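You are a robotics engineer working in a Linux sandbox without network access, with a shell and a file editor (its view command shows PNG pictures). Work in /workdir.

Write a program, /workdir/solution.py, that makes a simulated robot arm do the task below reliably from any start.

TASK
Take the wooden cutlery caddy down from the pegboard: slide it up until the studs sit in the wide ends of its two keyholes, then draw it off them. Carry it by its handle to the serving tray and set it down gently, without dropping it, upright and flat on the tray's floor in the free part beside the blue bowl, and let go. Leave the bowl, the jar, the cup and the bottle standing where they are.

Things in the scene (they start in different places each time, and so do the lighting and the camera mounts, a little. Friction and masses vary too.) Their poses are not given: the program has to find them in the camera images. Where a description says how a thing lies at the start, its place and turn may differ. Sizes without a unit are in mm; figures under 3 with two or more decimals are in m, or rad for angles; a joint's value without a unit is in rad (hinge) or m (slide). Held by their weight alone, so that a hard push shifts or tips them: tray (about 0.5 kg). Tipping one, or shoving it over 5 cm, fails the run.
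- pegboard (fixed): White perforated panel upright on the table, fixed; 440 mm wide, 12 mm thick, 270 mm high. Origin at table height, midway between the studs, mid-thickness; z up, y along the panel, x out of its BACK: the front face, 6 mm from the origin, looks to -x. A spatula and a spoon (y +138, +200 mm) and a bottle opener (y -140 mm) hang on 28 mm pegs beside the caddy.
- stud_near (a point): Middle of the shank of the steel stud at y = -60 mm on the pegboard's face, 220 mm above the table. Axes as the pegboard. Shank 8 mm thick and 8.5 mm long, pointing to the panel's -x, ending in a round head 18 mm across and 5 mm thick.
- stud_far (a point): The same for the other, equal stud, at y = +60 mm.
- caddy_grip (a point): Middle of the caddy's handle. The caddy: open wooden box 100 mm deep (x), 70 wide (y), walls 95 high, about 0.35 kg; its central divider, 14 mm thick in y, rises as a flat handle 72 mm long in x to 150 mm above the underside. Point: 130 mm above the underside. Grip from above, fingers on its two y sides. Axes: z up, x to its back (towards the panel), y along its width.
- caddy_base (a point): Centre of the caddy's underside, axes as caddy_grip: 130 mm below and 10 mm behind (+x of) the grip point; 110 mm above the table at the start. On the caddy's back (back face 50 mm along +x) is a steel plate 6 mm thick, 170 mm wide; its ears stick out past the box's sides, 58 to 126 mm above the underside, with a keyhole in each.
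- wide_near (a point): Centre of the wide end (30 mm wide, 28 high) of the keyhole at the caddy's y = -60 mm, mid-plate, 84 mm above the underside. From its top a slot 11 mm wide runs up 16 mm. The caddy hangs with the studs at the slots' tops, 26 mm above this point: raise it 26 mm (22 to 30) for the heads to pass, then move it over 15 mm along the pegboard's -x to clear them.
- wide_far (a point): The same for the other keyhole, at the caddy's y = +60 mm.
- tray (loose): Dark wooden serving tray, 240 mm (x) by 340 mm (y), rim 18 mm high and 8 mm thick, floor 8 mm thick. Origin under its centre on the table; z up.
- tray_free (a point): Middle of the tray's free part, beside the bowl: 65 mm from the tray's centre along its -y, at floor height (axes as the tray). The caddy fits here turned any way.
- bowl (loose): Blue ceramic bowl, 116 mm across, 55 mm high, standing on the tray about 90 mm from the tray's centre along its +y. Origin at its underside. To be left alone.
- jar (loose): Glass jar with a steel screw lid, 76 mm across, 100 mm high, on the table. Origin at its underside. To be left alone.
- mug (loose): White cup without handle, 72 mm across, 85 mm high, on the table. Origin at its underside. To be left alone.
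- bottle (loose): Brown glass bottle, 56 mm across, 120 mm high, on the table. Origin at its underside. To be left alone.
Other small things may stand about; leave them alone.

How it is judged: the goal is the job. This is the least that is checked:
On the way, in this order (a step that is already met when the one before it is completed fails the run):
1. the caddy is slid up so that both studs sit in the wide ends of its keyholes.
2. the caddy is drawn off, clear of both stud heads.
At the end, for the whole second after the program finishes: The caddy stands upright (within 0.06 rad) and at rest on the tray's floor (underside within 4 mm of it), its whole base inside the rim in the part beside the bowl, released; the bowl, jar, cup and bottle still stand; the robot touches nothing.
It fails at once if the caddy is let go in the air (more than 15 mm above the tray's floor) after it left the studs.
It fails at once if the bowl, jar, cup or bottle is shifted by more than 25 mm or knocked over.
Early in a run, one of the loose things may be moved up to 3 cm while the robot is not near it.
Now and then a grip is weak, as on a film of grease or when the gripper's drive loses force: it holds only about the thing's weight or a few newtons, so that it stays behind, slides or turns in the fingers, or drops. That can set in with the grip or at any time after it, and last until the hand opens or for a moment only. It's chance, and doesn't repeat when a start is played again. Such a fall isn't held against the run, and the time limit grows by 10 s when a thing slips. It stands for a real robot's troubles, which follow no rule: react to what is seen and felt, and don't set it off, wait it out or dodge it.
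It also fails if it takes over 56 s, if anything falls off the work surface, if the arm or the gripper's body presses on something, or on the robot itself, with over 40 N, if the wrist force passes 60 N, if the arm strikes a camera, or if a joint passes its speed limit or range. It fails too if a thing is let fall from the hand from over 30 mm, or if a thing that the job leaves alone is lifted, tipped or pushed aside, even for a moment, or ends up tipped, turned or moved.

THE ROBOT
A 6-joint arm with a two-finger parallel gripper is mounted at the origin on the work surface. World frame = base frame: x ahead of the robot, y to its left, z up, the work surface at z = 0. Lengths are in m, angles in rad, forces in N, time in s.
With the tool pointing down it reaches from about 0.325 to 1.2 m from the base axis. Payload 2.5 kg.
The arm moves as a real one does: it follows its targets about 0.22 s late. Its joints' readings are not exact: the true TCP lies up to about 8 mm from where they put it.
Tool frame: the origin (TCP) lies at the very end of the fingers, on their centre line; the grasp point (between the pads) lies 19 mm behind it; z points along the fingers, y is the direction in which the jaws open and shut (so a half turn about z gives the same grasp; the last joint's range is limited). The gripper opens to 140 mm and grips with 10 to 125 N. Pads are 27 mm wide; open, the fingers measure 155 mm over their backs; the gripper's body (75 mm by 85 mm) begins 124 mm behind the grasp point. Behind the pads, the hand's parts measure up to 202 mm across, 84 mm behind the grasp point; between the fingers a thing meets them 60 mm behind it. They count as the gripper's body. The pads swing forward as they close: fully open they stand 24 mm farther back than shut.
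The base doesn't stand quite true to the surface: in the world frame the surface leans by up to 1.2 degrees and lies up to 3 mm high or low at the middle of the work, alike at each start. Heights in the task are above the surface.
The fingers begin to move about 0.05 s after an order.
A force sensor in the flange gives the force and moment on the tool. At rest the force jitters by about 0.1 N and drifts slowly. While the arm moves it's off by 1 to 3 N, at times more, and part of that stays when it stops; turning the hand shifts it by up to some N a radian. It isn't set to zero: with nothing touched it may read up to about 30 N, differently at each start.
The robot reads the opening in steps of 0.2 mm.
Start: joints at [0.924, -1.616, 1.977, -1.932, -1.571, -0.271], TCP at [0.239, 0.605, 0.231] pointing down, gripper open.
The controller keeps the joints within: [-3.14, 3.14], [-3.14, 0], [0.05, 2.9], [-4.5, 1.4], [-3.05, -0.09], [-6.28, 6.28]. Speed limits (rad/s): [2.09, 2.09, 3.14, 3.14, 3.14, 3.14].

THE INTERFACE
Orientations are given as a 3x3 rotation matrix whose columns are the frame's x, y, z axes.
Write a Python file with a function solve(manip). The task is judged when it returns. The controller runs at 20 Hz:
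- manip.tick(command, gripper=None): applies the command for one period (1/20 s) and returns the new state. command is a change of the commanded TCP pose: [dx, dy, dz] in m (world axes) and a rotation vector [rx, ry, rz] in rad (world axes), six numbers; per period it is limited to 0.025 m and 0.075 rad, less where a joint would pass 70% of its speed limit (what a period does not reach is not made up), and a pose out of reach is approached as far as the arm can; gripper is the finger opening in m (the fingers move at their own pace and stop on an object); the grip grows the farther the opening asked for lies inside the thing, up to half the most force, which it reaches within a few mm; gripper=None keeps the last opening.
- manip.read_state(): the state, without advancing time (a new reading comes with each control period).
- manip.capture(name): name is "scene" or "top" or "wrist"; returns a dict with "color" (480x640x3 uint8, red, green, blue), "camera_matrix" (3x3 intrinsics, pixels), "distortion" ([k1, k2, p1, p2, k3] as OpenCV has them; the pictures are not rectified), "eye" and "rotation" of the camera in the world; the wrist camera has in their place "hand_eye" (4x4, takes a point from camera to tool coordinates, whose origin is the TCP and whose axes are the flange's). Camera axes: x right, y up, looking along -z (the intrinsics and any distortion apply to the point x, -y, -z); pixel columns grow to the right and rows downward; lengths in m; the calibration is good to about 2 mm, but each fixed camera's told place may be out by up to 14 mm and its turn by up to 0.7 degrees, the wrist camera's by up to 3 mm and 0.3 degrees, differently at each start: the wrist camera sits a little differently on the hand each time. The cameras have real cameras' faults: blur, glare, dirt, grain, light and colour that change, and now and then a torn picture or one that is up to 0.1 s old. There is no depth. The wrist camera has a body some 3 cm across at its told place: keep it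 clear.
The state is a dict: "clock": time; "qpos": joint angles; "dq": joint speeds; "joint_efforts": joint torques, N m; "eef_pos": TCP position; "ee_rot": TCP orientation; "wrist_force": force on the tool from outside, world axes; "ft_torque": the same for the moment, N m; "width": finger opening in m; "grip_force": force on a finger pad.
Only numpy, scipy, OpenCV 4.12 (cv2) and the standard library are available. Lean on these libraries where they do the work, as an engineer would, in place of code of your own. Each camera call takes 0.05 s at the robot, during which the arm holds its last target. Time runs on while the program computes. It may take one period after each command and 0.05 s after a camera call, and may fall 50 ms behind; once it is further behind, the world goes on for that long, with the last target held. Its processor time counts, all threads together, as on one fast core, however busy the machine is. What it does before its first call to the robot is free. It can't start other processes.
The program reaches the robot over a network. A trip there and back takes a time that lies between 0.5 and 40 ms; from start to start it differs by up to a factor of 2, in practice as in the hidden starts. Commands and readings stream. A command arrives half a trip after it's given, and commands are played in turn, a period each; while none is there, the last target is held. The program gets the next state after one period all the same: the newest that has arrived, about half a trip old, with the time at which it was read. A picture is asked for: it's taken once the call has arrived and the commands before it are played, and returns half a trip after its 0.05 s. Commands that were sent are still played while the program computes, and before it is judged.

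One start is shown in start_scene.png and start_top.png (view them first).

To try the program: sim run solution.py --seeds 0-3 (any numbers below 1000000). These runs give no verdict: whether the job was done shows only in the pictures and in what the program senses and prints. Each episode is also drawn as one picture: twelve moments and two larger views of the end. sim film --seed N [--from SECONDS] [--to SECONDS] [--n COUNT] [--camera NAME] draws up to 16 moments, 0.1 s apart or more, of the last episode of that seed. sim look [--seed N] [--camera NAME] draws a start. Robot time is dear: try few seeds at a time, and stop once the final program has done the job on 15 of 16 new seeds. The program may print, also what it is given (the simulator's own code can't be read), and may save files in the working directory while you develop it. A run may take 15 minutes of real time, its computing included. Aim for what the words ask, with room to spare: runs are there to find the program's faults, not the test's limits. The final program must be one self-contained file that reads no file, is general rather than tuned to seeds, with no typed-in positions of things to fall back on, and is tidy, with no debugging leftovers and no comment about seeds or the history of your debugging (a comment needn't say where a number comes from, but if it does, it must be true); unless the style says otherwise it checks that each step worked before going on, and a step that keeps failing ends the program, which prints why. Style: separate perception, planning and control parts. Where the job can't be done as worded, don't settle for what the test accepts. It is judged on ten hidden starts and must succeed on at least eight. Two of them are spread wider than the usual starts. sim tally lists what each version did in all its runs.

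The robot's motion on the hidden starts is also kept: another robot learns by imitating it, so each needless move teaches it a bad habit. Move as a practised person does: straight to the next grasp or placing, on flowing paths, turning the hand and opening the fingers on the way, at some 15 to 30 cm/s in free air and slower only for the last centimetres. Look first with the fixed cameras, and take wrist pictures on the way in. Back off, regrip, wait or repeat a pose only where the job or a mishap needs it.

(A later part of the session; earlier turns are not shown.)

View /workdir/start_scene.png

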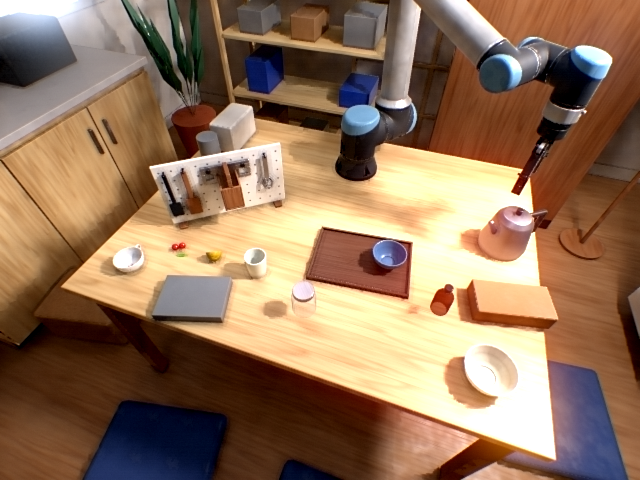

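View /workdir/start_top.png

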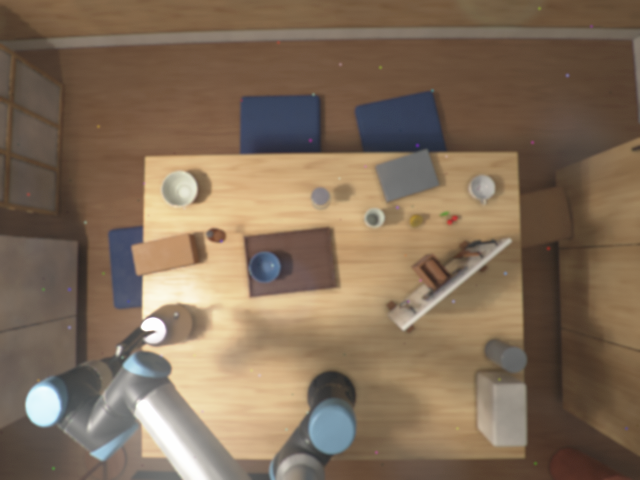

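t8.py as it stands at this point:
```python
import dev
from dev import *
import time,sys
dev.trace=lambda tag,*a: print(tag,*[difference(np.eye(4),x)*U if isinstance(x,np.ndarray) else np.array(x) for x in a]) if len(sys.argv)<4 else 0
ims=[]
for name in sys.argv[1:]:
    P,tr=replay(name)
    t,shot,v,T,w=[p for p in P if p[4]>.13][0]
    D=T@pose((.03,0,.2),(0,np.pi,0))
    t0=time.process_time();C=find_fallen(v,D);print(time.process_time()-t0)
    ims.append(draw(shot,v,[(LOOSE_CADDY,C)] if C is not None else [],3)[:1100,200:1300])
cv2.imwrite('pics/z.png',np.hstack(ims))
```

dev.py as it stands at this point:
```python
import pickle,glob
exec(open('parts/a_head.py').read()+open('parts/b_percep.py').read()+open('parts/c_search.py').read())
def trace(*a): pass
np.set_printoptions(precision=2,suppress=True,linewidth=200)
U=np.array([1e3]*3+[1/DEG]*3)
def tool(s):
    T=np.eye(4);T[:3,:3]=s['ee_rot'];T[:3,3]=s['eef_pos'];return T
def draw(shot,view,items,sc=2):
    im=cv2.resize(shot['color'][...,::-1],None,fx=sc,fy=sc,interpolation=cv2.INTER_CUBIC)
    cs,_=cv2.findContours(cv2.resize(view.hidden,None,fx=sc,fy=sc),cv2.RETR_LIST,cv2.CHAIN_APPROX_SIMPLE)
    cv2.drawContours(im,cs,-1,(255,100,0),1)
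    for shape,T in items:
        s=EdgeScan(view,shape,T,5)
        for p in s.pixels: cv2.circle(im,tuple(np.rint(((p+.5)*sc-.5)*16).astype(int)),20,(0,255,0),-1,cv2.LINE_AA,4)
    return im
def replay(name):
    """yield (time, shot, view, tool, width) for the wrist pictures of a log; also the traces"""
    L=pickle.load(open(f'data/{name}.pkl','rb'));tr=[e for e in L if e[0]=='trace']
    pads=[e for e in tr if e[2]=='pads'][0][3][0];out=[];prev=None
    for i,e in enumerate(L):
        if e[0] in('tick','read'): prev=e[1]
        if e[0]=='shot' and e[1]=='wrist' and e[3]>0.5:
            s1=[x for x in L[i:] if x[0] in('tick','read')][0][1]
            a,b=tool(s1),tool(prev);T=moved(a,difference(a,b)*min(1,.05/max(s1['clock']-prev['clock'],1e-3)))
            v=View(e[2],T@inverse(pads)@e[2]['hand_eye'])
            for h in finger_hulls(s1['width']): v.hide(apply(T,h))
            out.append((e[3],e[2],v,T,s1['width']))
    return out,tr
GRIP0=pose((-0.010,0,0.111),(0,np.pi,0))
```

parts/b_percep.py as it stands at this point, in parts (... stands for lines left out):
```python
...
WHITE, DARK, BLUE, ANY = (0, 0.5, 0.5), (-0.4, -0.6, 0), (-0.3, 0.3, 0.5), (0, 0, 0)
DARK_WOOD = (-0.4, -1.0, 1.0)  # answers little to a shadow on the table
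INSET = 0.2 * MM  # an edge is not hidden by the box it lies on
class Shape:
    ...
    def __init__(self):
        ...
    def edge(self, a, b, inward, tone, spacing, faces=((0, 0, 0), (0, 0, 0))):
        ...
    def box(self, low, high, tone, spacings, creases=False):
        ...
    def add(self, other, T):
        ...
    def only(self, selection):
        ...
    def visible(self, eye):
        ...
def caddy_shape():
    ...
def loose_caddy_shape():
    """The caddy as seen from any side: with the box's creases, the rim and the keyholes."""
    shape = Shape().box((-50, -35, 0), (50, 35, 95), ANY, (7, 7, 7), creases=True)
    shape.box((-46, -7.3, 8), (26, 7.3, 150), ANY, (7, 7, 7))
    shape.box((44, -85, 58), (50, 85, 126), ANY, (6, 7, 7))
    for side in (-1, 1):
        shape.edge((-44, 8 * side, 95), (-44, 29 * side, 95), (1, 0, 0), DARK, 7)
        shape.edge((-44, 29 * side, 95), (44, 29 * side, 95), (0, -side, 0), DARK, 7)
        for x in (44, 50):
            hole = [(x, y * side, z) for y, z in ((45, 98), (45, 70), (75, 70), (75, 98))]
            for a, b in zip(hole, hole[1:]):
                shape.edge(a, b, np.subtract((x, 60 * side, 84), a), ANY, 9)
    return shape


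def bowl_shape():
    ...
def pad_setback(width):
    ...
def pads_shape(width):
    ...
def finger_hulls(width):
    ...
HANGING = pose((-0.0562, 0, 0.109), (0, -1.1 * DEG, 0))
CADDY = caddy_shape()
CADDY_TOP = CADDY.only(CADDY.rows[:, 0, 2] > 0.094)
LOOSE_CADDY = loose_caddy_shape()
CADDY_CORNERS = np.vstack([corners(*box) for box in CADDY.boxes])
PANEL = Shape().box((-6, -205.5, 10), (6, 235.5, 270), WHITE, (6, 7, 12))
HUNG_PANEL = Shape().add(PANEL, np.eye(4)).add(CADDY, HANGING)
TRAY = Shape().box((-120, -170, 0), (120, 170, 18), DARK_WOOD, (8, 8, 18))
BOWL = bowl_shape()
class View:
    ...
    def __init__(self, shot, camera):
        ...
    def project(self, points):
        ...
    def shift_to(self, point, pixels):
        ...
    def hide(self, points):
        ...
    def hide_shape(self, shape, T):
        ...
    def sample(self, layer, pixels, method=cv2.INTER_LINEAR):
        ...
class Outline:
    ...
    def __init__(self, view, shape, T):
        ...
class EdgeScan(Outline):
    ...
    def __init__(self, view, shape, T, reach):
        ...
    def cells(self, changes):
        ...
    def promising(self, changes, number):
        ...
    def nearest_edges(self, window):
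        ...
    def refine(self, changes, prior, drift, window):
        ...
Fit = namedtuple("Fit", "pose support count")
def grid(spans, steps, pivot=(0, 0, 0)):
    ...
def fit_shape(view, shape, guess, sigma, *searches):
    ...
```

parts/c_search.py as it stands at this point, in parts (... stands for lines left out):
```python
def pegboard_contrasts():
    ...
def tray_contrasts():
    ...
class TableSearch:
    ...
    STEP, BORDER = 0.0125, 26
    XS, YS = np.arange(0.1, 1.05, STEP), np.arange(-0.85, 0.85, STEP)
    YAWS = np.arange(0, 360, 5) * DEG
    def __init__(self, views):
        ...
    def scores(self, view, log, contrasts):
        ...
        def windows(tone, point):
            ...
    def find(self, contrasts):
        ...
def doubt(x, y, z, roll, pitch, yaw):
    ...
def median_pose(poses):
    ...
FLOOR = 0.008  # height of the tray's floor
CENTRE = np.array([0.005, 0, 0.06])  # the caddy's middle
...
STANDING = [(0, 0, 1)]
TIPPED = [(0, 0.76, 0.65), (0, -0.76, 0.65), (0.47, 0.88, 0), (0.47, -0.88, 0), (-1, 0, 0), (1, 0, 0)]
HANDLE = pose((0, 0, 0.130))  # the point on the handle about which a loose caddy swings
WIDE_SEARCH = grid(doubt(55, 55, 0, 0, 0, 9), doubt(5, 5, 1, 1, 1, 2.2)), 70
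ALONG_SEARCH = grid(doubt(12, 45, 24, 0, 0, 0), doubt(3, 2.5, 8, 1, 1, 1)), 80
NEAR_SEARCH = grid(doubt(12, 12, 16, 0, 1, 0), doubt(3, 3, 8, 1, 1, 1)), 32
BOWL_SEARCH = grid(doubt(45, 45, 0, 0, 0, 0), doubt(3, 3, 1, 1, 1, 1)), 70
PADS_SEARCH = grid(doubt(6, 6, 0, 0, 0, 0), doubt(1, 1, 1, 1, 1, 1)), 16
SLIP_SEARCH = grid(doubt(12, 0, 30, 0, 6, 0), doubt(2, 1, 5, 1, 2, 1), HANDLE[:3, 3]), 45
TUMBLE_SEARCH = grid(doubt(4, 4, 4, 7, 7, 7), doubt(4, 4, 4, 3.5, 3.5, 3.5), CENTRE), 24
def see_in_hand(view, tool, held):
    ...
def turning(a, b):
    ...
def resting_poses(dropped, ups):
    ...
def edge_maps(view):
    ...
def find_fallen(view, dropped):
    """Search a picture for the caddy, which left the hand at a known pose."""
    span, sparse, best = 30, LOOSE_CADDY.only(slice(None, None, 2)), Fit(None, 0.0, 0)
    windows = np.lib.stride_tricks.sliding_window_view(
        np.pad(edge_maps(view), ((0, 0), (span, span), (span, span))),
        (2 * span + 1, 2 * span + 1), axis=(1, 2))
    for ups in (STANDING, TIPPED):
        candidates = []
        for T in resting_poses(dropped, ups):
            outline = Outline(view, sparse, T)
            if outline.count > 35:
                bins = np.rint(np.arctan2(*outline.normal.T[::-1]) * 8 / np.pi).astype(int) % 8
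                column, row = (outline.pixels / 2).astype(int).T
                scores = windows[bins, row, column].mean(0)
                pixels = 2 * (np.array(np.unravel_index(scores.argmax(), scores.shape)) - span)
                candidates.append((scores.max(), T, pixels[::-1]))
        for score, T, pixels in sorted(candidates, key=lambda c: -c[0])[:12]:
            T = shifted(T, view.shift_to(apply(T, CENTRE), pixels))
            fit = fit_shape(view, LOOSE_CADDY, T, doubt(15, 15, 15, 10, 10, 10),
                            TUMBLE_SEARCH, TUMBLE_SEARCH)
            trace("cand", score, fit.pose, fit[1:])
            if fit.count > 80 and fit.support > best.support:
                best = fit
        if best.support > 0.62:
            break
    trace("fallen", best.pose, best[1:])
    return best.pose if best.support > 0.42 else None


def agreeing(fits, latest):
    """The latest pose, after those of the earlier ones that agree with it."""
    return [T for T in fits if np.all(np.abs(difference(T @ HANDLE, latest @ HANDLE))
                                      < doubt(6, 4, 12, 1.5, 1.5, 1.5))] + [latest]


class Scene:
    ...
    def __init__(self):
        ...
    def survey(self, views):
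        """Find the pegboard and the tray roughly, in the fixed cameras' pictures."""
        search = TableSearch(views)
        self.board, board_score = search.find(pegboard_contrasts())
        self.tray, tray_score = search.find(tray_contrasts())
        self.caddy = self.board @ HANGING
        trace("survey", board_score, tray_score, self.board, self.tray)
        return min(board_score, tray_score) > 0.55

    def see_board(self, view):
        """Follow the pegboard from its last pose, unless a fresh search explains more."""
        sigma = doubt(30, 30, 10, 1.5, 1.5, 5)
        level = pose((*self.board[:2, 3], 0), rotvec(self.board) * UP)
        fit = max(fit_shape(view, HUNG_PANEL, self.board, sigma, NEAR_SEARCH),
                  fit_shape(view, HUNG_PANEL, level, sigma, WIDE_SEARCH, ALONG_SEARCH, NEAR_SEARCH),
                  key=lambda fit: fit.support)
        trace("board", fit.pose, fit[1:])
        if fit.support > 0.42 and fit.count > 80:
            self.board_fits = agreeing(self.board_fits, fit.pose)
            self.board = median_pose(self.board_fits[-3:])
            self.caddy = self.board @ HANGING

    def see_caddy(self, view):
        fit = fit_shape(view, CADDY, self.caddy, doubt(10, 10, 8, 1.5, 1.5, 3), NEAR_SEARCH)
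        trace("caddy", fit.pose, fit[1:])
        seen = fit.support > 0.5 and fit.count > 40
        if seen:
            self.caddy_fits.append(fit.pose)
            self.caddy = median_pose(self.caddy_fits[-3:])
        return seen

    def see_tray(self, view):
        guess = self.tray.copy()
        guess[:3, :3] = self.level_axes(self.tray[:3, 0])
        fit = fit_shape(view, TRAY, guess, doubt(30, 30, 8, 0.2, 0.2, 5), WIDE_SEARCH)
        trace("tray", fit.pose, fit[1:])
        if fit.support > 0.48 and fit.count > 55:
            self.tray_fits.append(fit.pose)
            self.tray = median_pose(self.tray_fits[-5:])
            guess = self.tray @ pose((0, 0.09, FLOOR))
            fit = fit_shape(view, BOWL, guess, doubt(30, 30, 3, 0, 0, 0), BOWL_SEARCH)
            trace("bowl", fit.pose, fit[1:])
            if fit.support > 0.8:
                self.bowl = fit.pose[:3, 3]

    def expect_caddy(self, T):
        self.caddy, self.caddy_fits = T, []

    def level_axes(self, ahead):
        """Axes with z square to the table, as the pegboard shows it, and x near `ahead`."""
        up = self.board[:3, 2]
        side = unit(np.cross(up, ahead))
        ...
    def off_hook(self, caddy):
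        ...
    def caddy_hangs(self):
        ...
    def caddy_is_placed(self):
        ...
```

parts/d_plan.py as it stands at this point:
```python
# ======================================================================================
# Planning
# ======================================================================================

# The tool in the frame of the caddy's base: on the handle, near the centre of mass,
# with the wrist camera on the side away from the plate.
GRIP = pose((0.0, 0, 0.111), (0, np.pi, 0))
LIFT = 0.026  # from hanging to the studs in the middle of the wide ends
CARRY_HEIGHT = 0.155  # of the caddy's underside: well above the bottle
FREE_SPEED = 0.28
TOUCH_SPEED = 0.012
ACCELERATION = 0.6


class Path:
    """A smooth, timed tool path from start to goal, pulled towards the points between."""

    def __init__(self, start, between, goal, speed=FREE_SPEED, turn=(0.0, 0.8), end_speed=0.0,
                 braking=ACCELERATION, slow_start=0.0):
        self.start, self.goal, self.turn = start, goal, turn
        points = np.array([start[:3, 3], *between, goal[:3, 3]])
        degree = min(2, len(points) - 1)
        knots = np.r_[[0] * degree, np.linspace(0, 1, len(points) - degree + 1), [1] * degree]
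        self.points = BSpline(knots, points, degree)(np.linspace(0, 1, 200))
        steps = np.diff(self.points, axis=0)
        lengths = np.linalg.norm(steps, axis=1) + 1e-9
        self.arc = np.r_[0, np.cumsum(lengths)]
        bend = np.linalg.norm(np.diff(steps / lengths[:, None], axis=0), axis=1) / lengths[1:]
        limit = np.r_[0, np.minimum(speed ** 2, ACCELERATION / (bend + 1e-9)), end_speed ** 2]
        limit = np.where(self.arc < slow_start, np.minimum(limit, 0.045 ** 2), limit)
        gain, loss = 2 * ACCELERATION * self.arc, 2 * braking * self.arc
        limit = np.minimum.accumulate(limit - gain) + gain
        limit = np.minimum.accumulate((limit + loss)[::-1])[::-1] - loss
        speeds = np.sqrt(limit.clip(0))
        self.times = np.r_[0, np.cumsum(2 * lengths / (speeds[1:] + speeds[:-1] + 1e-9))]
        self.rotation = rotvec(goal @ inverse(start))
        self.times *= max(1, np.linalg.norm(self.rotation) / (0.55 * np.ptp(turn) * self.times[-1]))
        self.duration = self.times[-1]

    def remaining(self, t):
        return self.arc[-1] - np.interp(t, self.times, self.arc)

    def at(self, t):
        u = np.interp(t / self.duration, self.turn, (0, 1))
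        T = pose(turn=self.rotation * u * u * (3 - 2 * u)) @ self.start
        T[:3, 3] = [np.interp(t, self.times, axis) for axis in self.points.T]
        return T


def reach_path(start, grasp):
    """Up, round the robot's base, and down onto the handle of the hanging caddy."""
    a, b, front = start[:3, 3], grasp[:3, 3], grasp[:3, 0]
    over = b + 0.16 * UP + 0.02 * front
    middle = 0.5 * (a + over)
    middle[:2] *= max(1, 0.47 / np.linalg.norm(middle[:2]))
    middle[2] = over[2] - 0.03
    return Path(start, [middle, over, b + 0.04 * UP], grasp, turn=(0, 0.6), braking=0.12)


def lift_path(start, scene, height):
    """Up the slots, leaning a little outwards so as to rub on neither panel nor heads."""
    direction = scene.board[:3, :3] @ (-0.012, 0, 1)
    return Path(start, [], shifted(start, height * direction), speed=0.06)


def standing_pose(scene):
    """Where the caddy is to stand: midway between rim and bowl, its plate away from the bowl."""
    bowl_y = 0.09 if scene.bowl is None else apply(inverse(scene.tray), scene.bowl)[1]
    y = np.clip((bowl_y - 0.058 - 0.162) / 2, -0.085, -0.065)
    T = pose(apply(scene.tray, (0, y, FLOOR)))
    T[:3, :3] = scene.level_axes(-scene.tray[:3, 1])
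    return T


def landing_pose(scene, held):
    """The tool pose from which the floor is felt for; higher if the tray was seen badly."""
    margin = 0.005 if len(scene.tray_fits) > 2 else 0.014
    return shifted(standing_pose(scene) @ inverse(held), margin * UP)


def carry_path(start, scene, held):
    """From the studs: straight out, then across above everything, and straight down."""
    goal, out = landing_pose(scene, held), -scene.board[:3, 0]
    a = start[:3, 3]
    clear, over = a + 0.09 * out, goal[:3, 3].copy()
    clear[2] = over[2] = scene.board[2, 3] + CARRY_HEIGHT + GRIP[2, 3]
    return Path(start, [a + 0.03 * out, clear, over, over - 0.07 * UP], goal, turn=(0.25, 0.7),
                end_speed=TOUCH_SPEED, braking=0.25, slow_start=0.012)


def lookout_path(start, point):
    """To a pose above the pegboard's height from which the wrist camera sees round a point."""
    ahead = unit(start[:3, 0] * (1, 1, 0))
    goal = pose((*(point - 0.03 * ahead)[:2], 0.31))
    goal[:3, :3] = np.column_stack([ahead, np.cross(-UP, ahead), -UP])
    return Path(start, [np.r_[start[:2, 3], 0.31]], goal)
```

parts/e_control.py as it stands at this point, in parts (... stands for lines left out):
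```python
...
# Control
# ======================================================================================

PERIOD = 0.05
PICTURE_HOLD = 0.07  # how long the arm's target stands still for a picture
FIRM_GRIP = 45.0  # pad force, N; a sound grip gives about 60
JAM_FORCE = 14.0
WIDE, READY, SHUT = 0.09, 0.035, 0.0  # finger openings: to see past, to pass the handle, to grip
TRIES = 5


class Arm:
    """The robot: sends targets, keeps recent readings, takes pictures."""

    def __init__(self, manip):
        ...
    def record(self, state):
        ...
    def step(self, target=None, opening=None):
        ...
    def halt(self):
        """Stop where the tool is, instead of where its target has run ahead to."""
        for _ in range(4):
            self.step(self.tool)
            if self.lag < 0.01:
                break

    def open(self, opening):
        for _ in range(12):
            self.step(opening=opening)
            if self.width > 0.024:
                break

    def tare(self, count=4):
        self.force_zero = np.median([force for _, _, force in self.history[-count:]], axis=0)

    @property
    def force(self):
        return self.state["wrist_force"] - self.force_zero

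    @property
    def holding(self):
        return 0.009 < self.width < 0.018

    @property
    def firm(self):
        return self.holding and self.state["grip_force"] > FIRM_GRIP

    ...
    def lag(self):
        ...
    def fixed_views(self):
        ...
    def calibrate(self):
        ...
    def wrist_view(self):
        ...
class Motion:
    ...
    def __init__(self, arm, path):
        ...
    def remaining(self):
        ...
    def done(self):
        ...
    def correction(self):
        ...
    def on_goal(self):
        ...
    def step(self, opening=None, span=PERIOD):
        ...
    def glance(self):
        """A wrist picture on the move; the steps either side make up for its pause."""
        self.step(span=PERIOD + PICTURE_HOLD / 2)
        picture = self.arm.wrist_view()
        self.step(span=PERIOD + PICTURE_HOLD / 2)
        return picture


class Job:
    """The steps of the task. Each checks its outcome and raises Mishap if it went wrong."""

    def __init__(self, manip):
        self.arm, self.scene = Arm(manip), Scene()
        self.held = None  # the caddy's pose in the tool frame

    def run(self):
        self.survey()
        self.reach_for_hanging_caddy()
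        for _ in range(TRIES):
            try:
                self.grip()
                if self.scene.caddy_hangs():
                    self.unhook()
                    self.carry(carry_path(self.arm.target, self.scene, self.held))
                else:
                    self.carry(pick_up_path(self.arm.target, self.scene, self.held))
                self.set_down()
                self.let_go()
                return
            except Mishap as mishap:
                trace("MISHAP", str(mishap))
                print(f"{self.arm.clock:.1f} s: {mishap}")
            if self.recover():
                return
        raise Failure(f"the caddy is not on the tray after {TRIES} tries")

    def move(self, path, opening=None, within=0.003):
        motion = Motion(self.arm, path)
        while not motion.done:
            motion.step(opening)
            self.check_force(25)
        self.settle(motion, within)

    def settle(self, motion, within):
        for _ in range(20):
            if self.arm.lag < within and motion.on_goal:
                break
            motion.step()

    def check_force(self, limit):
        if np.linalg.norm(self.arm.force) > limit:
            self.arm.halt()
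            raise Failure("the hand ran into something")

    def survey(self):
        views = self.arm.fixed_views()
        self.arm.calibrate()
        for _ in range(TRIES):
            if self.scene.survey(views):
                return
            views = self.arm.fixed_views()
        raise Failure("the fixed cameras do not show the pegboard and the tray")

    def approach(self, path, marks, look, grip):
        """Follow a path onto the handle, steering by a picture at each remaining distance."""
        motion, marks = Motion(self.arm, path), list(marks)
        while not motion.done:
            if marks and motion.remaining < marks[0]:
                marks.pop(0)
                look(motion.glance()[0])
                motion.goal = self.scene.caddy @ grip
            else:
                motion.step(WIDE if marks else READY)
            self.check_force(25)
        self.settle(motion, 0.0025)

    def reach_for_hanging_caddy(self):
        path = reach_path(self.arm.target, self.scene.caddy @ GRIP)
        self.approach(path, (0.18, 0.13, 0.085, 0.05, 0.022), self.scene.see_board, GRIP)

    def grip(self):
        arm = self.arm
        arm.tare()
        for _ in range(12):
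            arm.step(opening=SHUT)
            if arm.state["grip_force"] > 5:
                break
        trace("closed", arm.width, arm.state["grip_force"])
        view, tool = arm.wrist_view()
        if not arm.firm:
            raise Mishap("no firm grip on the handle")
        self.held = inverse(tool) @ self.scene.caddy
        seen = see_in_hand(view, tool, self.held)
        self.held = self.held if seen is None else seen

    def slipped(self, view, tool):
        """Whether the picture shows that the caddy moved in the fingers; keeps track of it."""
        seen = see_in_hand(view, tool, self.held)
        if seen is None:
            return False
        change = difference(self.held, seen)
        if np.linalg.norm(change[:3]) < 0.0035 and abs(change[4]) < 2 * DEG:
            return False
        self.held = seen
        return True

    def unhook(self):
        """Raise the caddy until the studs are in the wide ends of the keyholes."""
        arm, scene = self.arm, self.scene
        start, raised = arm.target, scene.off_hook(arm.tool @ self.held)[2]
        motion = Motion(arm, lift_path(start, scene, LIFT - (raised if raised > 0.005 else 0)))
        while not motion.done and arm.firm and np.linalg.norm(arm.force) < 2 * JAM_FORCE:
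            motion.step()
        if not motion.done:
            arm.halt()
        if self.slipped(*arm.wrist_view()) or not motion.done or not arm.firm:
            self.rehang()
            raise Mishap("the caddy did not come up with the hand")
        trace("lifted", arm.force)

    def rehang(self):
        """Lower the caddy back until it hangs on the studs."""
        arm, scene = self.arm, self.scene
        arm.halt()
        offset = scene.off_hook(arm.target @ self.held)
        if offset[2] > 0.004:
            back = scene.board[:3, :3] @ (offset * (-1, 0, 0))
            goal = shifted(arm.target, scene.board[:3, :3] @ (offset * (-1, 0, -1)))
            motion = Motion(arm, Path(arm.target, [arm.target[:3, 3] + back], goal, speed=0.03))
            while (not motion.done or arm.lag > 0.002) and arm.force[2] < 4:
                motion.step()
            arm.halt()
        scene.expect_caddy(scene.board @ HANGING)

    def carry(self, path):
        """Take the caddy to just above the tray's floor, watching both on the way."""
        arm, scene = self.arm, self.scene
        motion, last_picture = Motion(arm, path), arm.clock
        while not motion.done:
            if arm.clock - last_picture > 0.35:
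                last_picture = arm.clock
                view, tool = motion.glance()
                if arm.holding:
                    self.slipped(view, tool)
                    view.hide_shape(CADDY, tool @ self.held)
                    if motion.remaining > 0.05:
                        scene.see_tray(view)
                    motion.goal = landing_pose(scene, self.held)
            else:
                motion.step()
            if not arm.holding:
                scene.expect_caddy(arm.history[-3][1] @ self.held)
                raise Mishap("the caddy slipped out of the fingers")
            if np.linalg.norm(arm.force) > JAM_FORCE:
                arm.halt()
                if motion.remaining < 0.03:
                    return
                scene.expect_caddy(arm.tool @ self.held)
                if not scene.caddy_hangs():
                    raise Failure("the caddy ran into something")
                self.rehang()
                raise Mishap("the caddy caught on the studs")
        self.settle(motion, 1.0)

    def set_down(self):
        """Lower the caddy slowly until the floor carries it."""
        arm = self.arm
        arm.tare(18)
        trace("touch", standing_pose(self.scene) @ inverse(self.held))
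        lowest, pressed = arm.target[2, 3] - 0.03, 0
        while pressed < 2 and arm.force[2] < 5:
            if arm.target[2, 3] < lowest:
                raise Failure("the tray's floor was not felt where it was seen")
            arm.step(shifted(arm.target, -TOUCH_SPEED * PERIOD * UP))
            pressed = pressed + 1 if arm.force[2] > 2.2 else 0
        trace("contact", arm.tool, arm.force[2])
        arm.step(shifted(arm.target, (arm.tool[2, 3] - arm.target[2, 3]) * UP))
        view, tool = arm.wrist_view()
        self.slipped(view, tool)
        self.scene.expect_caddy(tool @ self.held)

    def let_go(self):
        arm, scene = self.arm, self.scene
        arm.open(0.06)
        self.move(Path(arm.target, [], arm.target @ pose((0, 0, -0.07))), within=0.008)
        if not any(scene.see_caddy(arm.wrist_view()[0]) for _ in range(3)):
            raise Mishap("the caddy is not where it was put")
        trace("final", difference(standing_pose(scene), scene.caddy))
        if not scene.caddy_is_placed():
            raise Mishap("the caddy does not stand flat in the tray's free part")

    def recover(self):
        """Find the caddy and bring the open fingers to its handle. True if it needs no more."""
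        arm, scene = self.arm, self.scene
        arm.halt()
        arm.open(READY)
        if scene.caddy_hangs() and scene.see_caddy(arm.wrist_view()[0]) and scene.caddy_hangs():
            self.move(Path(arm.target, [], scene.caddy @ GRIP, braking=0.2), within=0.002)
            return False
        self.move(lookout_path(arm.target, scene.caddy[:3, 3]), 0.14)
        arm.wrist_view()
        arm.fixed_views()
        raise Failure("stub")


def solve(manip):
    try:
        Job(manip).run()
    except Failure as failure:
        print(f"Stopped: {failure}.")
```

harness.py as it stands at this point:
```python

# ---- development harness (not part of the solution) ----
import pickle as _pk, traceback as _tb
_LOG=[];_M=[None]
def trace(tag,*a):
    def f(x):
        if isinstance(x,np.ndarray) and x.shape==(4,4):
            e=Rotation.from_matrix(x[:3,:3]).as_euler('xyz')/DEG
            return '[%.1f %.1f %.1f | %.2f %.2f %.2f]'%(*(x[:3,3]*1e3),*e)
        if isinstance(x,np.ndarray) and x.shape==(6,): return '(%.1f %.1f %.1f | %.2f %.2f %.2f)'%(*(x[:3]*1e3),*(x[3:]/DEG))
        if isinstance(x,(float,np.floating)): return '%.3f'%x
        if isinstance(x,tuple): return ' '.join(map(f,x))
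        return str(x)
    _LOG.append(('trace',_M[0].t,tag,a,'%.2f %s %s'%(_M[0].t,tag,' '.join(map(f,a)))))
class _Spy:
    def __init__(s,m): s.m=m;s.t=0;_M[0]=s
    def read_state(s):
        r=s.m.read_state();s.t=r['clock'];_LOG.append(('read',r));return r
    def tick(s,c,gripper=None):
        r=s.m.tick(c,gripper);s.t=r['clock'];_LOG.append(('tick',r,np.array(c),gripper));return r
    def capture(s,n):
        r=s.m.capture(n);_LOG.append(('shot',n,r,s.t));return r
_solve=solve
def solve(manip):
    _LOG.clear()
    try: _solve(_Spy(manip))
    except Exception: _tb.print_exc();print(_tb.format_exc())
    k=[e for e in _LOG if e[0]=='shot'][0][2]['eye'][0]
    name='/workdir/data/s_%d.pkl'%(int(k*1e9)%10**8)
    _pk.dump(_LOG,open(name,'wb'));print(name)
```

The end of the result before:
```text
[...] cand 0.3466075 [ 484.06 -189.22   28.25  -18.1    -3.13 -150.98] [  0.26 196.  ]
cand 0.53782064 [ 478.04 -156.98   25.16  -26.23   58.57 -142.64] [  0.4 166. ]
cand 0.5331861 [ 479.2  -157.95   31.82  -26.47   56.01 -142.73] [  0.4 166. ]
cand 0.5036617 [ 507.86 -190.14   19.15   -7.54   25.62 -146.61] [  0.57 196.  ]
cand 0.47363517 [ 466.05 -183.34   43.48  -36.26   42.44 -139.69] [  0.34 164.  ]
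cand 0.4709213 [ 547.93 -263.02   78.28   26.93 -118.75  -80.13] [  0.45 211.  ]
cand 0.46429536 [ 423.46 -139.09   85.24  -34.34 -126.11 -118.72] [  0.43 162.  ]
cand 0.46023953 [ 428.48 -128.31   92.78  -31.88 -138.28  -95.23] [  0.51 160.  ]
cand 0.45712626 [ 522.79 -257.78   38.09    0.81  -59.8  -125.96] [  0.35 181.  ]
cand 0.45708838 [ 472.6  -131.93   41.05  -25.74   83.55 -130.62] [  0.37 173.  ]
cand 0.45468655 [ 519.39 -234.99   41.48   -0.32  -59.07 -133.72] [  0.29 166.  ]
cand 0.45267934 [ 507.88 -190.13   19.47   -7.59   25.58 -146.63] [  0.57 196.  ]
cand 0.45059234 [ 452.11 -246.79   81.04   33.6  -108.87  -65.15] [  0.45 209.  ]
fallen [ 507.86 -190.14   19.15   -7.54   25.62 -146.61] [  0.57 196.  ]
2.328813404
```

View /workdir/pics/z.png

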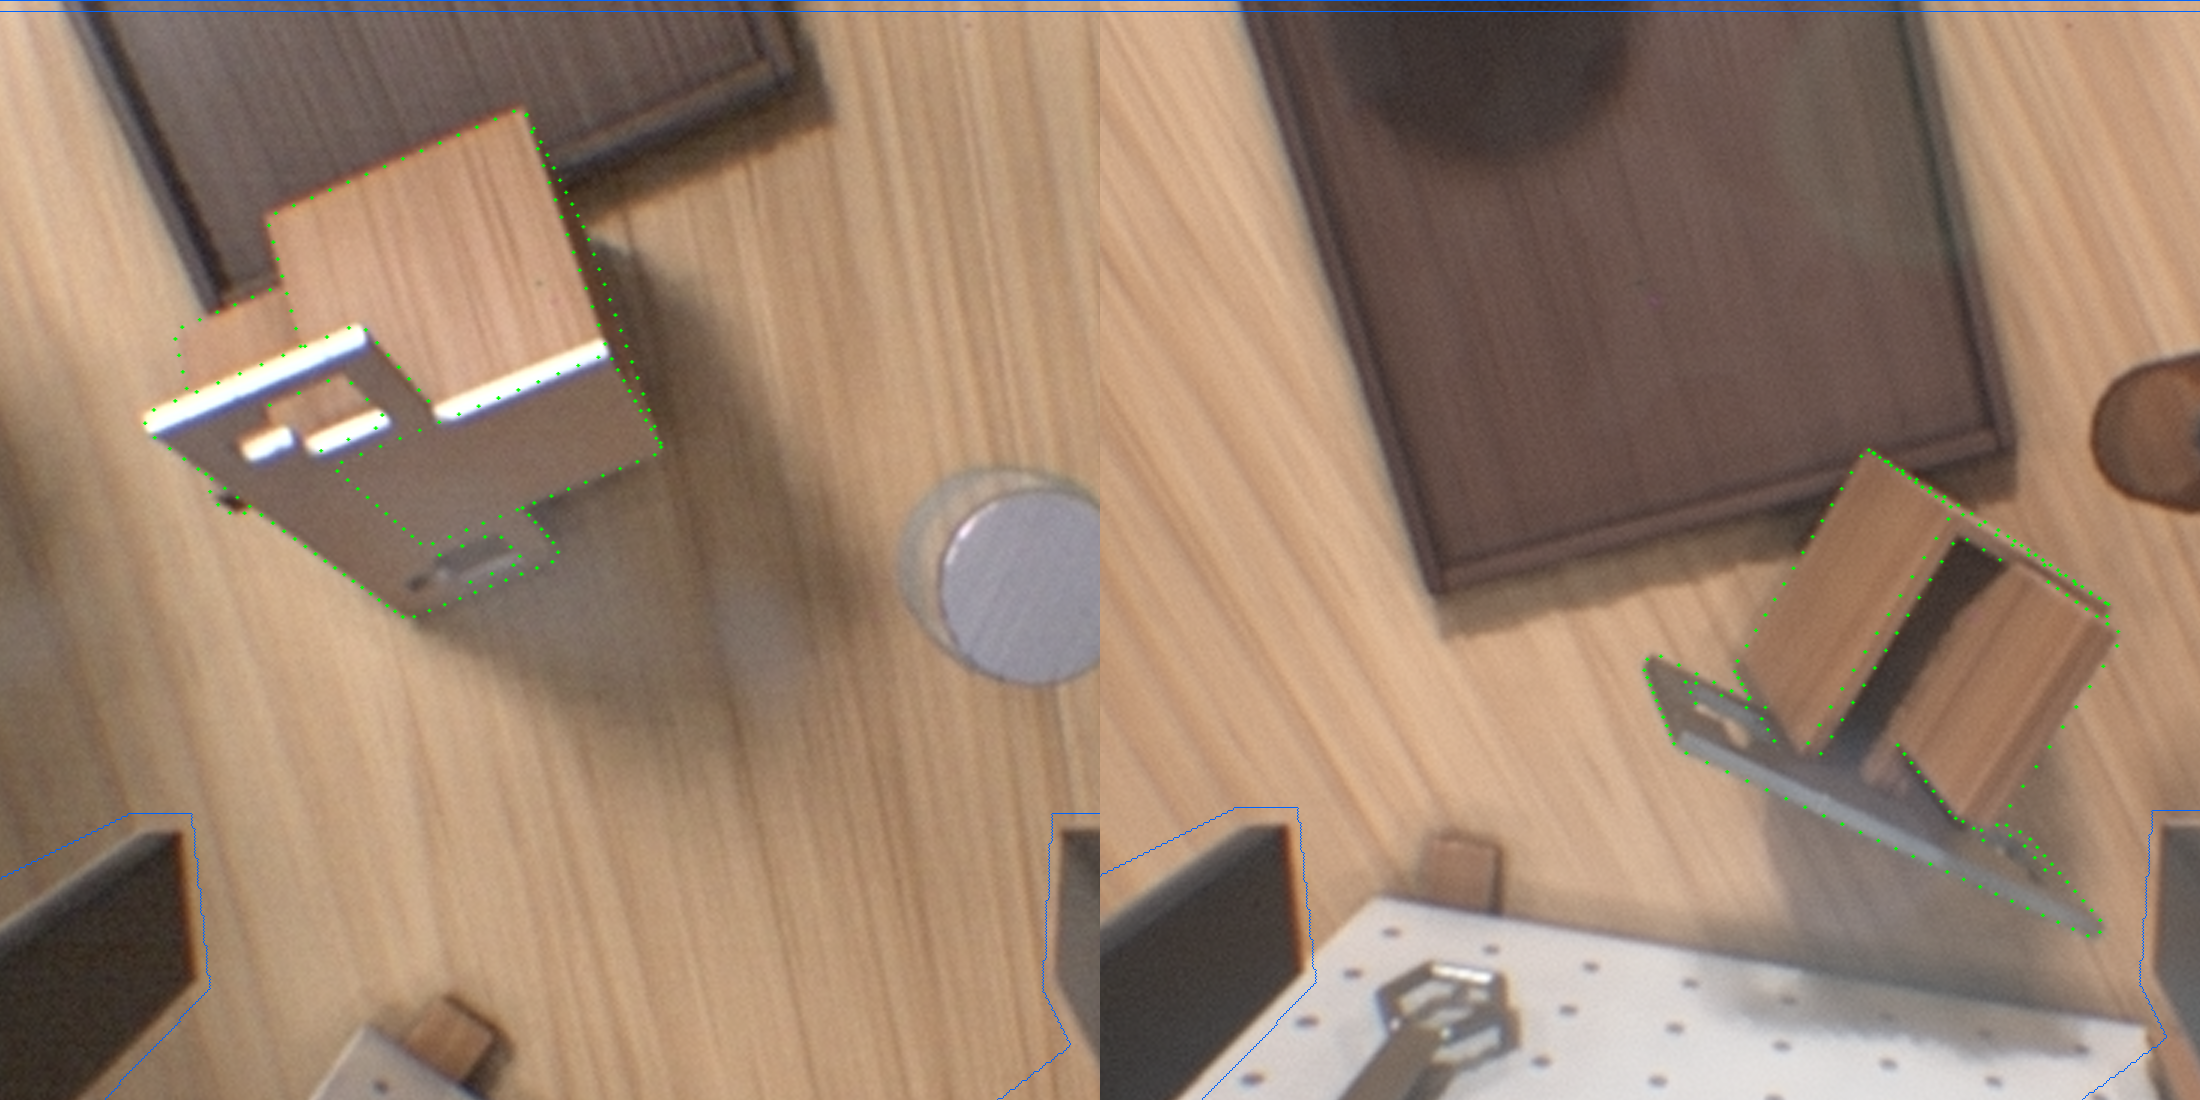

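```bash
cd /workdir; python3 - <<'E'
s=open('parts/b_percep.py').read()
s=s.replace('''                shape.edge(a, b, np.subtract((x, 60 * side, 84), a), ANY, 9)
    return shape''','''                shape.edge(a, b, np.subtract((x, 60 * side, 84), a), ANY, 9)
    x, y, z = shape.rows[:, 0].T / MM
    return shape.only(~((x > 49) & (np.abs(y) < 35.1) & (57 < z) & (z < 96)))  # the back is flat''')
open('parts/b_percep.py','w').write(s)

s=open('parts/c_search.py').read()
a=s.index('        for score, T, pixels in sorted');b=s.index('def agreeing')
s=s[:a]+'''        for _, T, pixels in sorted(candidates, key=lambda c: -c[0])[:12]:
            T = shifted(T, view.shift_to(apply(T, CENTRE), pixels))
            fit = fit_shape(view, LOOSE_CADDY, T, doubt(15, 15, 15, 10, 10, 10),
                            TUMBLE_SEARCH, TUMBLE_SEARCH)
            # Edges that fall together in the picture count once.
            patches = np.unique(Outline(view, LOOSE_CADDY, fit.pose).pixels // 9, axis=0)
            score = fit.support * min(1, len(patches) / (0.65 * fit.count + 1))
            trace("cand", score, fit.pose, fit[1:])
            resting = abs(apply(fit.pose, CADDY_CORNERS)[:, 2].min() - FLOOR) < 0.022
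            if resting and fit.count > 80 and score > best.support:
                best = fit._replace(support=score)
        if best.support > 0.55:
            break
    trace("fallen", best.pose, best[1:])
    return best.pose if best.support > 0.4 else None


'''+s[b:]
a=s.index('    def see_caddy');b=s.index('    def see_tray')
s=s[:a]+'''    def see_caddy(self, view):
        """Follow the caddy from where it is expected; False if it is not there."""
        sigma = doubt(8, 8, 8, 3, 3, 3)
        near = fit_shape(view, LOOSE_CADDY, self.caddy, sigma)
        far = fit_shape(view, LOOSE_CADDY, self.caddy, sigma, NEAR_SEARCH)
        fit = far if far.support > near.support + 0.05 else near
        trace("caddy", fit.pose, fit[1:])
        seen = fit.support > 0.4 and fit.count > 50
        if seen:
            self.caddy_fits = agreeing(self.caddy_fits, fit.pose)
            self.caddy = median_pose(self.caddy_fits[-3:])
        return seen

    def see_hanging_caddy(self, view):
        """Whether the caddy is still on the studs; if so, its pose is brought up to date."""
        elsewhere = self.caddy
        self.expect_caddy(self.board @ HANGING)
        if not (self.see_caddy(view) and self.caddy_hangs()):
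            self.expect_caddy(elsewhere)
            return False
        if np.all(np.abs(self.off_hook(self.caddy)) < (0.004, 0.003, 0.007)):
            self.caddy = self.board @ HANGING
        return True

'''+s[b:]
s=s.replace('''            self.caddy = self.board @ HANGING

    def see_caddy''','''            self.caddy = self.board @ HANGING
        return len(self.board_fits) > 1

    def see_caddy''')
s=s.replace("fit.support > 0.48 and fit.count > 55","fit.support > 0.45 and fit.count > 55")
open('parts/c_search.py','w').write(s)

s=open('parts/d_plan.py').read()
a=s.index('def standing_pose')
s=s[:a]+'''def standing_pose(scene, turn):
    """Where the caddy is to stand: midway between rim and bowl.

    With no turn its plate is at the end away from the bowl.
    """
    bowl_y = 0.09 if scene.bowl is None else apply(inverse(scene.tray), scene.bowl)[1]
    y = np.clip((bowl_y - 0.058 - 0.162) / 2, -0.085, -0.065)
    T = pose(apply(scene.tray, (0, y, FLOOR)))
    T[:3, :3] = scene.level_axes(-scene.tray[:3, 1])
    return T @ pose(turn=turn * UP)


def landing_pose(scene, grasp, held):
    """The tool pose from which the floor is felt for; higher if the heights are less sure."""
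    margin = 0.006 if len(scene.tray_fits) > 2 and grasp.watched else 0.014
    return shifted(standing_pose(scene, grasp.turn) @ inverse(held), margin * UP)


def lattice(low, high, step=0.02):
    axes = [np.linspace(a, b, int((b - a) / step) + 2) for a, b in zip(low, high)]
    return np.stack(np.meshgrid(*axes), axis=-1).reshape(-1, 3)


# Points that fill the fingers, the gripper's body with the wrist, and the camera; and the caddy.
HAND_POINTS = np.vstack([lattice((-0.015, -0.055, -0.06), (0.015, 0.055, 0)),
                         lattice((-0.02, -0.085, -0.15), (0.02, 0.085, -0.06)),
                         lattice((-0.045, -0.045, -0.40), (0.045, 0.045, -0.15), 0.03),
                         lattice((0.055, 0.0, -0.245), (0.10, 0.045, -0.20))])
CADDY_POINTS = np.vstack([lattice(*box) for box in CADDY.boxes])


def brushes(path, points, scene):
    """How many of the tool's points come close to the pegboard, summed along a path."""
    total = 0
    for t in np.linspace(0, path.duration, 30):
        x, y, z = apply(inverse(scene.board) @ path.at(t), points).T
        depth = np.where(np.abs(y) < 0.11, 0.026, 0.055)  # the studs; the utensils on their pegs
        total += np.sum((-depth < x) & (x < 0.016) & (-0.22 < y) & (y < 0.25) & (z < 0.28))
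    return total


def in_reach(tool):
    wrist = apply(tool, (0, 0, -0.37))
    return 0.34 < np.linalg.norm(wrist[:2]) < 1.1 and tool[2, 2] < -np.cos(57 * DEG)


def carry_path(start, scene, grasp, held):
    """Off the studs or up from the table, across above everything, and straight down."""
    goal, out = landing_pose(scene, grasp, held), -scene.board[:3, 0]
    a, hung = start[:3, 3], scene.caddy_hangs()
    hang = GRIP[2, 3] if grasp.watched else np.linalg.norm(apply(held, CADDY_CORNERS), axis=1).max()
    over = np.r_[goal[:2, 3], scene.board[2, 3] + CARRY_HEIGHT + hang]
    paths = []
    for distance in (0.09, 0.14, 0.2) if hung else (0.0, 0.07, 0.14):
        clear = np.r_[(a + distance * out)[:2], over[2]]
        first = a + 0.03 * out if hung else a + 0.05 * UP + 0.4 * distance * out
        paths.append(Path(start, [first, clear, over, over - 0.07 * UP], goal, turn=(0.25, 0.68),
                          end_speed=TOUCH_SPEED, braking=0.25, slow_start=0.012 if hung else 0.004))
    points = np.vstack([HAND_POINTS, apply(held, CADDY_POINTS)])
    counts = np.array([brushes(path, points, scene) for path in paths])
    return paths[np.argmax(counts <= 1.1 * counts.min())]


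def lookout_path(start, point):
    """To a pose above the pegboard's height from which the wrist camera sees round a point."""
    side = unit(start[:3, 1] * (1, 1, 0))
    ahead = np.cross(side, -UP)
    goal = pose((*(point - 0.03 * ahead)[:2], 0.31))
    goal[:3, :3] = np.column_stack([ahead, side, -UP])
    return Path(start, [np.r_[start[:2, 3], 0.31]], goal, turn=(0.2, 1.0))


def spare_grasps():
    """Tool poses on a fallen caddy, each with a cost: on the handle, or else on an ear."""
    pads = pose((0, 0, -0.019), (0, np.pi, 0))
    for flip in (0, np.pi):
        for pitch in np.array([0, 22, -22, 45, -45]) * DEG:
            on_handle = pose((-0.01, 0, 0.132), (0, pitch, 0)) @ pose(turn=flip * UP) @ pads
            yield on_handle, 0.3 + abs(pitch) + 0.1 * flip
        for side, lean in itertools.product((-1, 1), np.array([30, 42, 54]) * DEG):
            on_ear = pose((0.047, 0.072 * side, 0.112), (-side * lean, 0, 0))
            yield on_ear @ pose(turn=(flip + np.pi / 2) * UP) @ pads, 3 + 0.7 * lean


def plan_regrasp(start, scene):
    """The best grasp on the caddy as it now lies, and the path to it."""
    options = [(GRIP, 0.0)] + ([] if scene.caddy_hangs() else list(spare_grasps()))
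    ranked = []
    for (grip, cost), turn in itertools.product(options, (0, np.pi / 2, -np.pi / 2)):
        tool, end = scene.caddy @ grip, standing_pose(scene, turn) @ grip
        if in_reach(tool) and in_reach(end):
            swing = sum(np.linalg.norm(difference(tool, T)[3:]) for T in (start, end))
            cost += np.arccos(-tool[2, 2]) + 0.2 * swing + 0.3 * abs(turn)
            ranked.append((cost, Grasp(grip, turn, grip is GRIP)))
    for _, grasp in sorted(ranked, key=lambda option: option[0]):
        tool = scene.caddy @ grasp.grip
        back = min(0.12, 0.7 * np.linalg.norm(tool[:3, 3] - start[:3, 3]))
        between = apply(tool, [(0, 0, -back), (0, 0, -0.3 * back)])
        path = Path(start, between, tool, turn=(0, 0.6), braking=0.08)
        if not brushes(path, HAND_POINTS, scene):
            return grasp, path
    raise Failure("the caddy lies where the hand cannot get hold of it")


'''
s=s.replace("LIFT = 0.026","""# A grasp: tool pose on the caddy, the caddy's turn on the tray, whether slips can be seen.
Grasp = namedtuple("Grasp", "grip turn watched")
LIFT = 0.026""")
open('parts/d_plan.py','w').write(s)

s=open('parts/e_control.py').read()
s=s[:s.index('class Job')]
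s=s.replace("return 0.009 < self.width < 0.018","return 0.002 < self.width < 0.018")
s=s.replace('''    @property
    def holding''','''    @property
    def bump(self):
        """Size of the force's departure from the last second's, which ignores the sensor's drift."""
        usual = np.median([force for _, _, force in self.history], axis=0)
        return np.linalg.norm(self.state["wrist_force"] - usual)

    @property
    def holding''')
s=s.replace('''        for _ in range(4):
            self.step(self.tool)
            if self.lag < 0.01:
                break
''','''        stop = self.tool
        while np.linalg.norm(self.target[:3, 3] - stop[:3, 3]) > 1e-4:
            self.step(stop)
''')
s+='''class Job:
    """The steps of the task. Each checks its outcome and raises Mishap if it went wrong."""

    def __init__(self, manip):
        self.arm, self.scene = Arm(manip), Scene()
        self.grasp = Grasp(GRIP, 0.0, True)
        self.held = None  # the caddy's pose in the tool frame

    def run(self):
        self.survey()
        path = reach_path(self.arm.target, self.scene.caddy @ GRIP)
        self.approach(path, self.scene.see_board)
        for _ in range(TRIES):
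            try:
                self.grip()
                if self.scene.caddy_hangs():
                    self.unhook()
                self.carry()
                self.set_down()
                self.let_go()
                return
            except Mishap as mishap:
                trace("MISHAP", str(mishap))
                print(f"At {self.arm.clock:.1f} s {mishap}.")
            if self.recover():
                return
        raise Failure(f"the caddy is not on the tray after {TRIES} tries")

    def advance(self, motion, opening=None):
        motion.step(opening)
        if self.arm.bump > JAM_FORCE:
            self.arm.halt()
            raise Failure("the hand ran into something")

    def finish(self, motion, opening=None, within=0.003):
        """Play a motion to its end, and wait for the arm to catch up."""
        while not motion.done:
            self.advance(motion, opening)
        for _ in range(20):
            if self.arm.lag < within and motion.on_goal:
                break
            self.advance(motion, opening)

    def survey(self):
        views = self.arm.fixed_views()
        self.arm.calibrate()
        for _ in range(TRIES):
            if self.scene.survey(views):
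                return
            views = self.arm.fixed_views()
        raise Failure("the fixed cameras do not show the pegboard and the tray")

    def approach(self, path, look):
        """Follow a path onto the caddy, steering by wrist pictures; look tells if it is sure."""
        motion, sure = Motion(self.arm, path), False
        for distance in (0.18, 0.13, 0.085, 0.05, 0.022):
            if distance > motion.remaining + 0.03:
                continue
            while motion.remaining > distance:
                self.advance(motion, WIDE)
            sure = look(motion.glance()[0]) or sure
            if distance < 0.06 and not (sure or any(look(self.arm.wrist_view()[0]) for _ in range(6))):
                raise Failure("the wrist camera does not show the caddy clearly")
            motion.goal = self.scene.caddy @ self.grasp.grip
        self.finish(motion, READY, within=0.0025)

    def grip(self):
        arm = self.arm
        arm.tare()
        for _ in range(12):
            arm.step(opening=SHUT)
            if arm.state["grip_force"] > 5:
                break
        view, tool = arm.wrist_view()
        trace("closed", arm.width, arm.state["grip_force"], arm.force)
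        if not arm.firm:
            raise Mishap("the grip is not firm")
        self.held = inverse(tool) @ self.scene.caddy
        seen = see_in_hand(view, tool, self.held) if self.grasp.watched else None
        if seen is not None:
            self.held = seen

    def slipped(self, view, tool):
        """Whether the picture shows that the caddy moved in the fingers; keeps track of it."""
        seen = see_in_hand(view, tool, self.held) if self.grasp.watched else None
        if seen is None:
            return False
        change = difference(self.held @ HANDLE, seen @ HANDLE)
        if np.linalg.norm(change[:3]) < 0.0025 and abs(change[4]) < 2 * DEG:
            return False
        self.held = seen
        return True

    def unhook(self):
        """Raise the caddy until the studs are in the wide ends of the keyholes."""
        arm, scene = self.arm, self.scene
        motion = Motion(arm, lift_path(arm.target, scene, LIFT - scene.off_hook(scene.caddy)[2]))
        while not motion.done and arm.firm and np.linalg.norm(arm.force) < 2 * JAM_FORCE:
            motion.step()
        if not motion.done:
            arm.halt()
        if self.slipped(*arm.wrist_view()) or not motion.done or not arm.firm:
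            self.rehang()
            raise Mishap("the caddy did not come up with the hand")
        trace("lifted", arm.force)

    def rehang(self):
        """Take the caddy back to the panel and lower it until it hangs on the studs."""
        arm, scene = self.arm, self.scene
        arm.halt()
        out, _, up = scene.off_hook(arm.target @ self.held)
        if up > 0.004:
            back = -min(out, 0) * scene.board[:3, 0]
            goal = shifted(arm.target, back - up * scene.board[:3, 2])
            motion = Motion(arm, Path(arm.target, [arm.target[:3, 3] + back] * 2, goal, speed=0.03))
            while (not motion.done or arm.lag > 0.002) and arm.force[2] < 4:
                motion.step()
            arm.halt()

    def carry(self):
        """Take the caddy to just above the tray's floor, watching both on the way."""
        arm, scene = self.arm, self.scene
        motion = Motion(arm, carry_path(arm.target, scene, self.grasp, self.held))
        last_picture = arm.clock
        while not motion.done:
            if arm.clock - last_picture > 0.35:
                last_picture = arm.clock
                self.watch(motion)
            else:
                motion.step()
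            if arm.state["grip_force"] > 5:
                scene.expect_caddy(arm.tool @ self.held)
            if not arm.holding:
                raise Mishap("the caddy slipped out of the fingers")
            jammed, drawn = arm.bump > JAM_FORCE, -scene.off_hook(scene.caddy)[0]
            if scene.caddy_hangs() and (jammed or (not arm.firm and drawn < 0.003)):
                self.rehang()
                raise Mishap("the caddy did not come off the studs")
            if jammed:
                arm.halt()
                if motion.remaining > 0.02:
                    raise Failure("the caddy ran into something")
                return
        while not motion.on_goal:
            motion.step()

    def watch(self, motion):
        arm, scene = self.arm, self.scene
        view, tool = motion.glance()
        if arm.holding:
            self.slipped(view, tool)
            if motion.remaining > 0.05:
                view.hide_shape(CADDY, tool @ self.held)
                scene.see_tray(view)
            motion.goal = landing_pose(scene, self.grasp, self.held)

    def set_down(self):
        """Lower the caddy slowly until the floor carries it."""
        arm, scene = self.arm, self.scene
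        arm.tare(18)
        trace("touch", standing_pose(scene, self.grasp.turn) @ inverse(self.held))
        lowest, pressed = arm.target[2, 3] - 0.035, 0
        while pressed < 2 and arm.force[2] < 5:
            if arm.target[2, 3] < lowest:
                raise Failure("the tray's floor was not felt where it was seen")
            arm.step(shifted(arm.target, -TOUCH_SPEED * PERIOD * UP))
            pressed = pressed + 1 if arm.force[2] > 2.2 else 0
        trace("contact", arm.tool, arm.force[2])
        arm.step(shifted(arm.target, (arm.tool[2, 3] - arm.target[2, 3]) * UP))
        view, tool = arm.wrist_view()
        self.slipped(view, tool)
        scene.expect_caddy(tool @ self.held)

    def let_go(self):
        arm, scene = self.arm, self.scene
        arm.open(0.06)
        arm.tare(1)
        away = Motion(arm, Path(arm.target, [], arm.target @ pose((0, 0, -0.07))))
        self.finish(away, within=0.008)
        if not any(scene.see_caddy(arm.wrist_view()[0]) for _ in range(3)):
            raise Mishap("the caddy is not where it was put")
        trace("final", difference(standing_pose(scene, self.grasp.turn), scene.caddy))
        if not scene.caddy_is_placed():
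            raise Mishap("the caddy does not stand flat in the tray's free part")

    def recover(self):
        """Find the caddy and bring the open fingers to it. True if it already stands as it should."""
        arm, scene = self.arm, self.scene
        arm.halt()
        arm.open(READY)
        if scene.caddy_hangs() and scene.see_hanging_caddy(arm.wrist_view()[0]):
            self.finish(Motion(arm, Path(arm.target, [], scene.caddy @ GRIP)), within=0.002)
            return False
        self.find_caddy()
        if scene.caddy_is_placed():
            return True
        self.grasp, path = plan_regrasp(arm.target, scene)
        trace("grasp", self.grasp.grip, self.grasp.turn, path.goal)
        self.approach(path, scene.see_hanging_caddy if scene.caddy_hangs() else scene.see_caddy)
        return False

    def find_caddy(self):
        """Look from above where the caddy was lost, then a little to each side."""
        arm, scene = self.arm, self.scene
        lost = scene.caddy
        for aside in ((0, 0, 0), (-0.09, 0, 0), (0, 0.1, 0), (0, -0.1, 0)):
            spot = lost @ pose(aside)
            self.finish(Motion(arm, lookout_path(arm.target, spot[:3, 3])), FULL, within=0.002)
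            view = arm.wrist_view()[0]
            if scene.see_hanging_caddy(view):
                return
            fallen = find_fallen(view, spot)
            if fallen is not None:
                scene.expect_caddy(fallen)
                view.hide_shape(CADDY, fallen)
                scene.see_tray(view)
                return
        raise Failure("the fallen caddy cannot be found")


def solve(manip):
    try:
        Job(manip).run()
    except Failure as failure:
        print(f"Stopped: {failure}.")
'''
s=s.replace("WIDE, READY, SHUT = 0.09, 0.035, 0.0  # finger openings: to see past, to pass the handle, to grip","FULL, WIDE, READY, SHUT = 0.14, 0.09, 0.035, 0.0  # finger openings")
s=s.replace('''        self.force_zero = np.median(''','''        self.force_zero = np.median(''')
s=s.replace("        arm.tare(1)\n","")
s=s.replace('''            if self.width > 0.024:
                break
''','''            if self.width > 0.024:
                break
        self.history = self.history[-1:]  # forces felt through the grip are no guide any more
''')
open('parts/e_control.py','w').write(s)
h=open('harness.py').read()
h=h.replace('''    except Exception: _tb.print_exc();print(_tb.format_exc())
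''','''    except BaseException: print(_tb.format_exc()[-1500:])
''')
open('harness.py','w').write(h)
E
export OMP_NUM_THREADS=1 OPENBLAS_NUM_THREADS=1; python3 t8.py c_6 c_9 | awk '$1!="cand" || $2>0.38'
cat > t9.py <<'E'
import dev
from dev import *
import time,sys
exec(open('parts/d_plan.py').read(),dev.__dict__);from dev import *
for name in ('c_6','c_9'):
    P,tr=replay(name);t,shot,v,T,w=[p for p in P if p[4]>.13][0]
    s=Scene();s.board=[e for e in tr if e[2]=='board'][-1][3][0];s.tray=[e for e in tr if e[2]=='tray'][-1][3][0]
    s.caddy=s.board@HANGING;t0=time.process_time();p=carry_path(shifted(s.caddy@GRIP,(0,0,.026)),s,Grasp(GRIP,0,True),inverse(GRIP));print('carry',p.duration,time.process_time()-t0,[brushes(p,x,s) for x in(HAND_POINTS,apply(inverse(GRIP),CADDY_POINTS))])
    print('hanging?',s.see_hanging_caddy(v))
    s.caddy=find_fallen(v,T@pose((.03,0,.2),(0,np.pi,0)))
    g,p=plan_regrasp(T,s);print(g,p.goal,p.duration)
    c=carry_path(p.goal,s,g,inverse(g.grip));print(c.duration,c.goal,[round(apply(c.at(t)@inverse(g.grip),CADDY_CORNERS)[:,2].min()*1e3) for t in np.linspace(0,c.duration,20)])
E
python3 t9.py
```

```text
cand 0.5778571629988978 [516.67  -8.2   59.33  53.15 -75.31 -40.52] [  0.66 178.  ]
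cand 0.576683967811378 [516.72  -8.21  59.51  53.15 -75.34 -40.5 ] [  0.66 178.  ]
cand 0.5784142064275736 [516.7   -8.21  59.45  53.15 -75.31 -40.53] [  0.66 178.  ]
cand 0.4750857207304113 [ 464.53  -37.79  100.32   -9.11 -108.94 -115.91] [  0.5 113. ]
fallen [516.7   -8.21  59.45  53.15 -75.31 -40.53] [  0.58 178.  ]
2.5432248570000002
cand 0.43296020689472103 [ 507.85 -190.33   19.21   -7.61   25.43 -146.63] [  0.57 196.  ]
cand 0.43276406966030817 [ 507.84 -190.34   19.2    -7.62   25.43 -146.61] [  0.57 196.  ]
cand 0.4340072186002654 [ 507.86 -190.14   19.15   -7.54   25.62 -146.61] [  0.57 196.  ]
cand 0.43238649241619403 [ 507.88 -190.13   19.47   -7.59   25.58 -146.63] [  0.57 196.  ]
fallen [ 507.86 -190.14   19.15   -7.54   25.62 -146.61] [  0.43 196.  ]
2.5071901409999997
carry 4.3680555019519005 0.01704171099999996 [np.int64(0), np.int64(420)]
hanging? False
Traceback (most recent call last):
  File "/workdir/t9.py", line 11, in <module>
    g,p=plan_regrasp(T,s);print(g,p.goal,p.duration)
        ~~~~~~~~~~~~^^^^^
  File "<string>", line 169, in plan_regrasp
dev.Failure: the caddy lies where the hand cannot get hold of it
```

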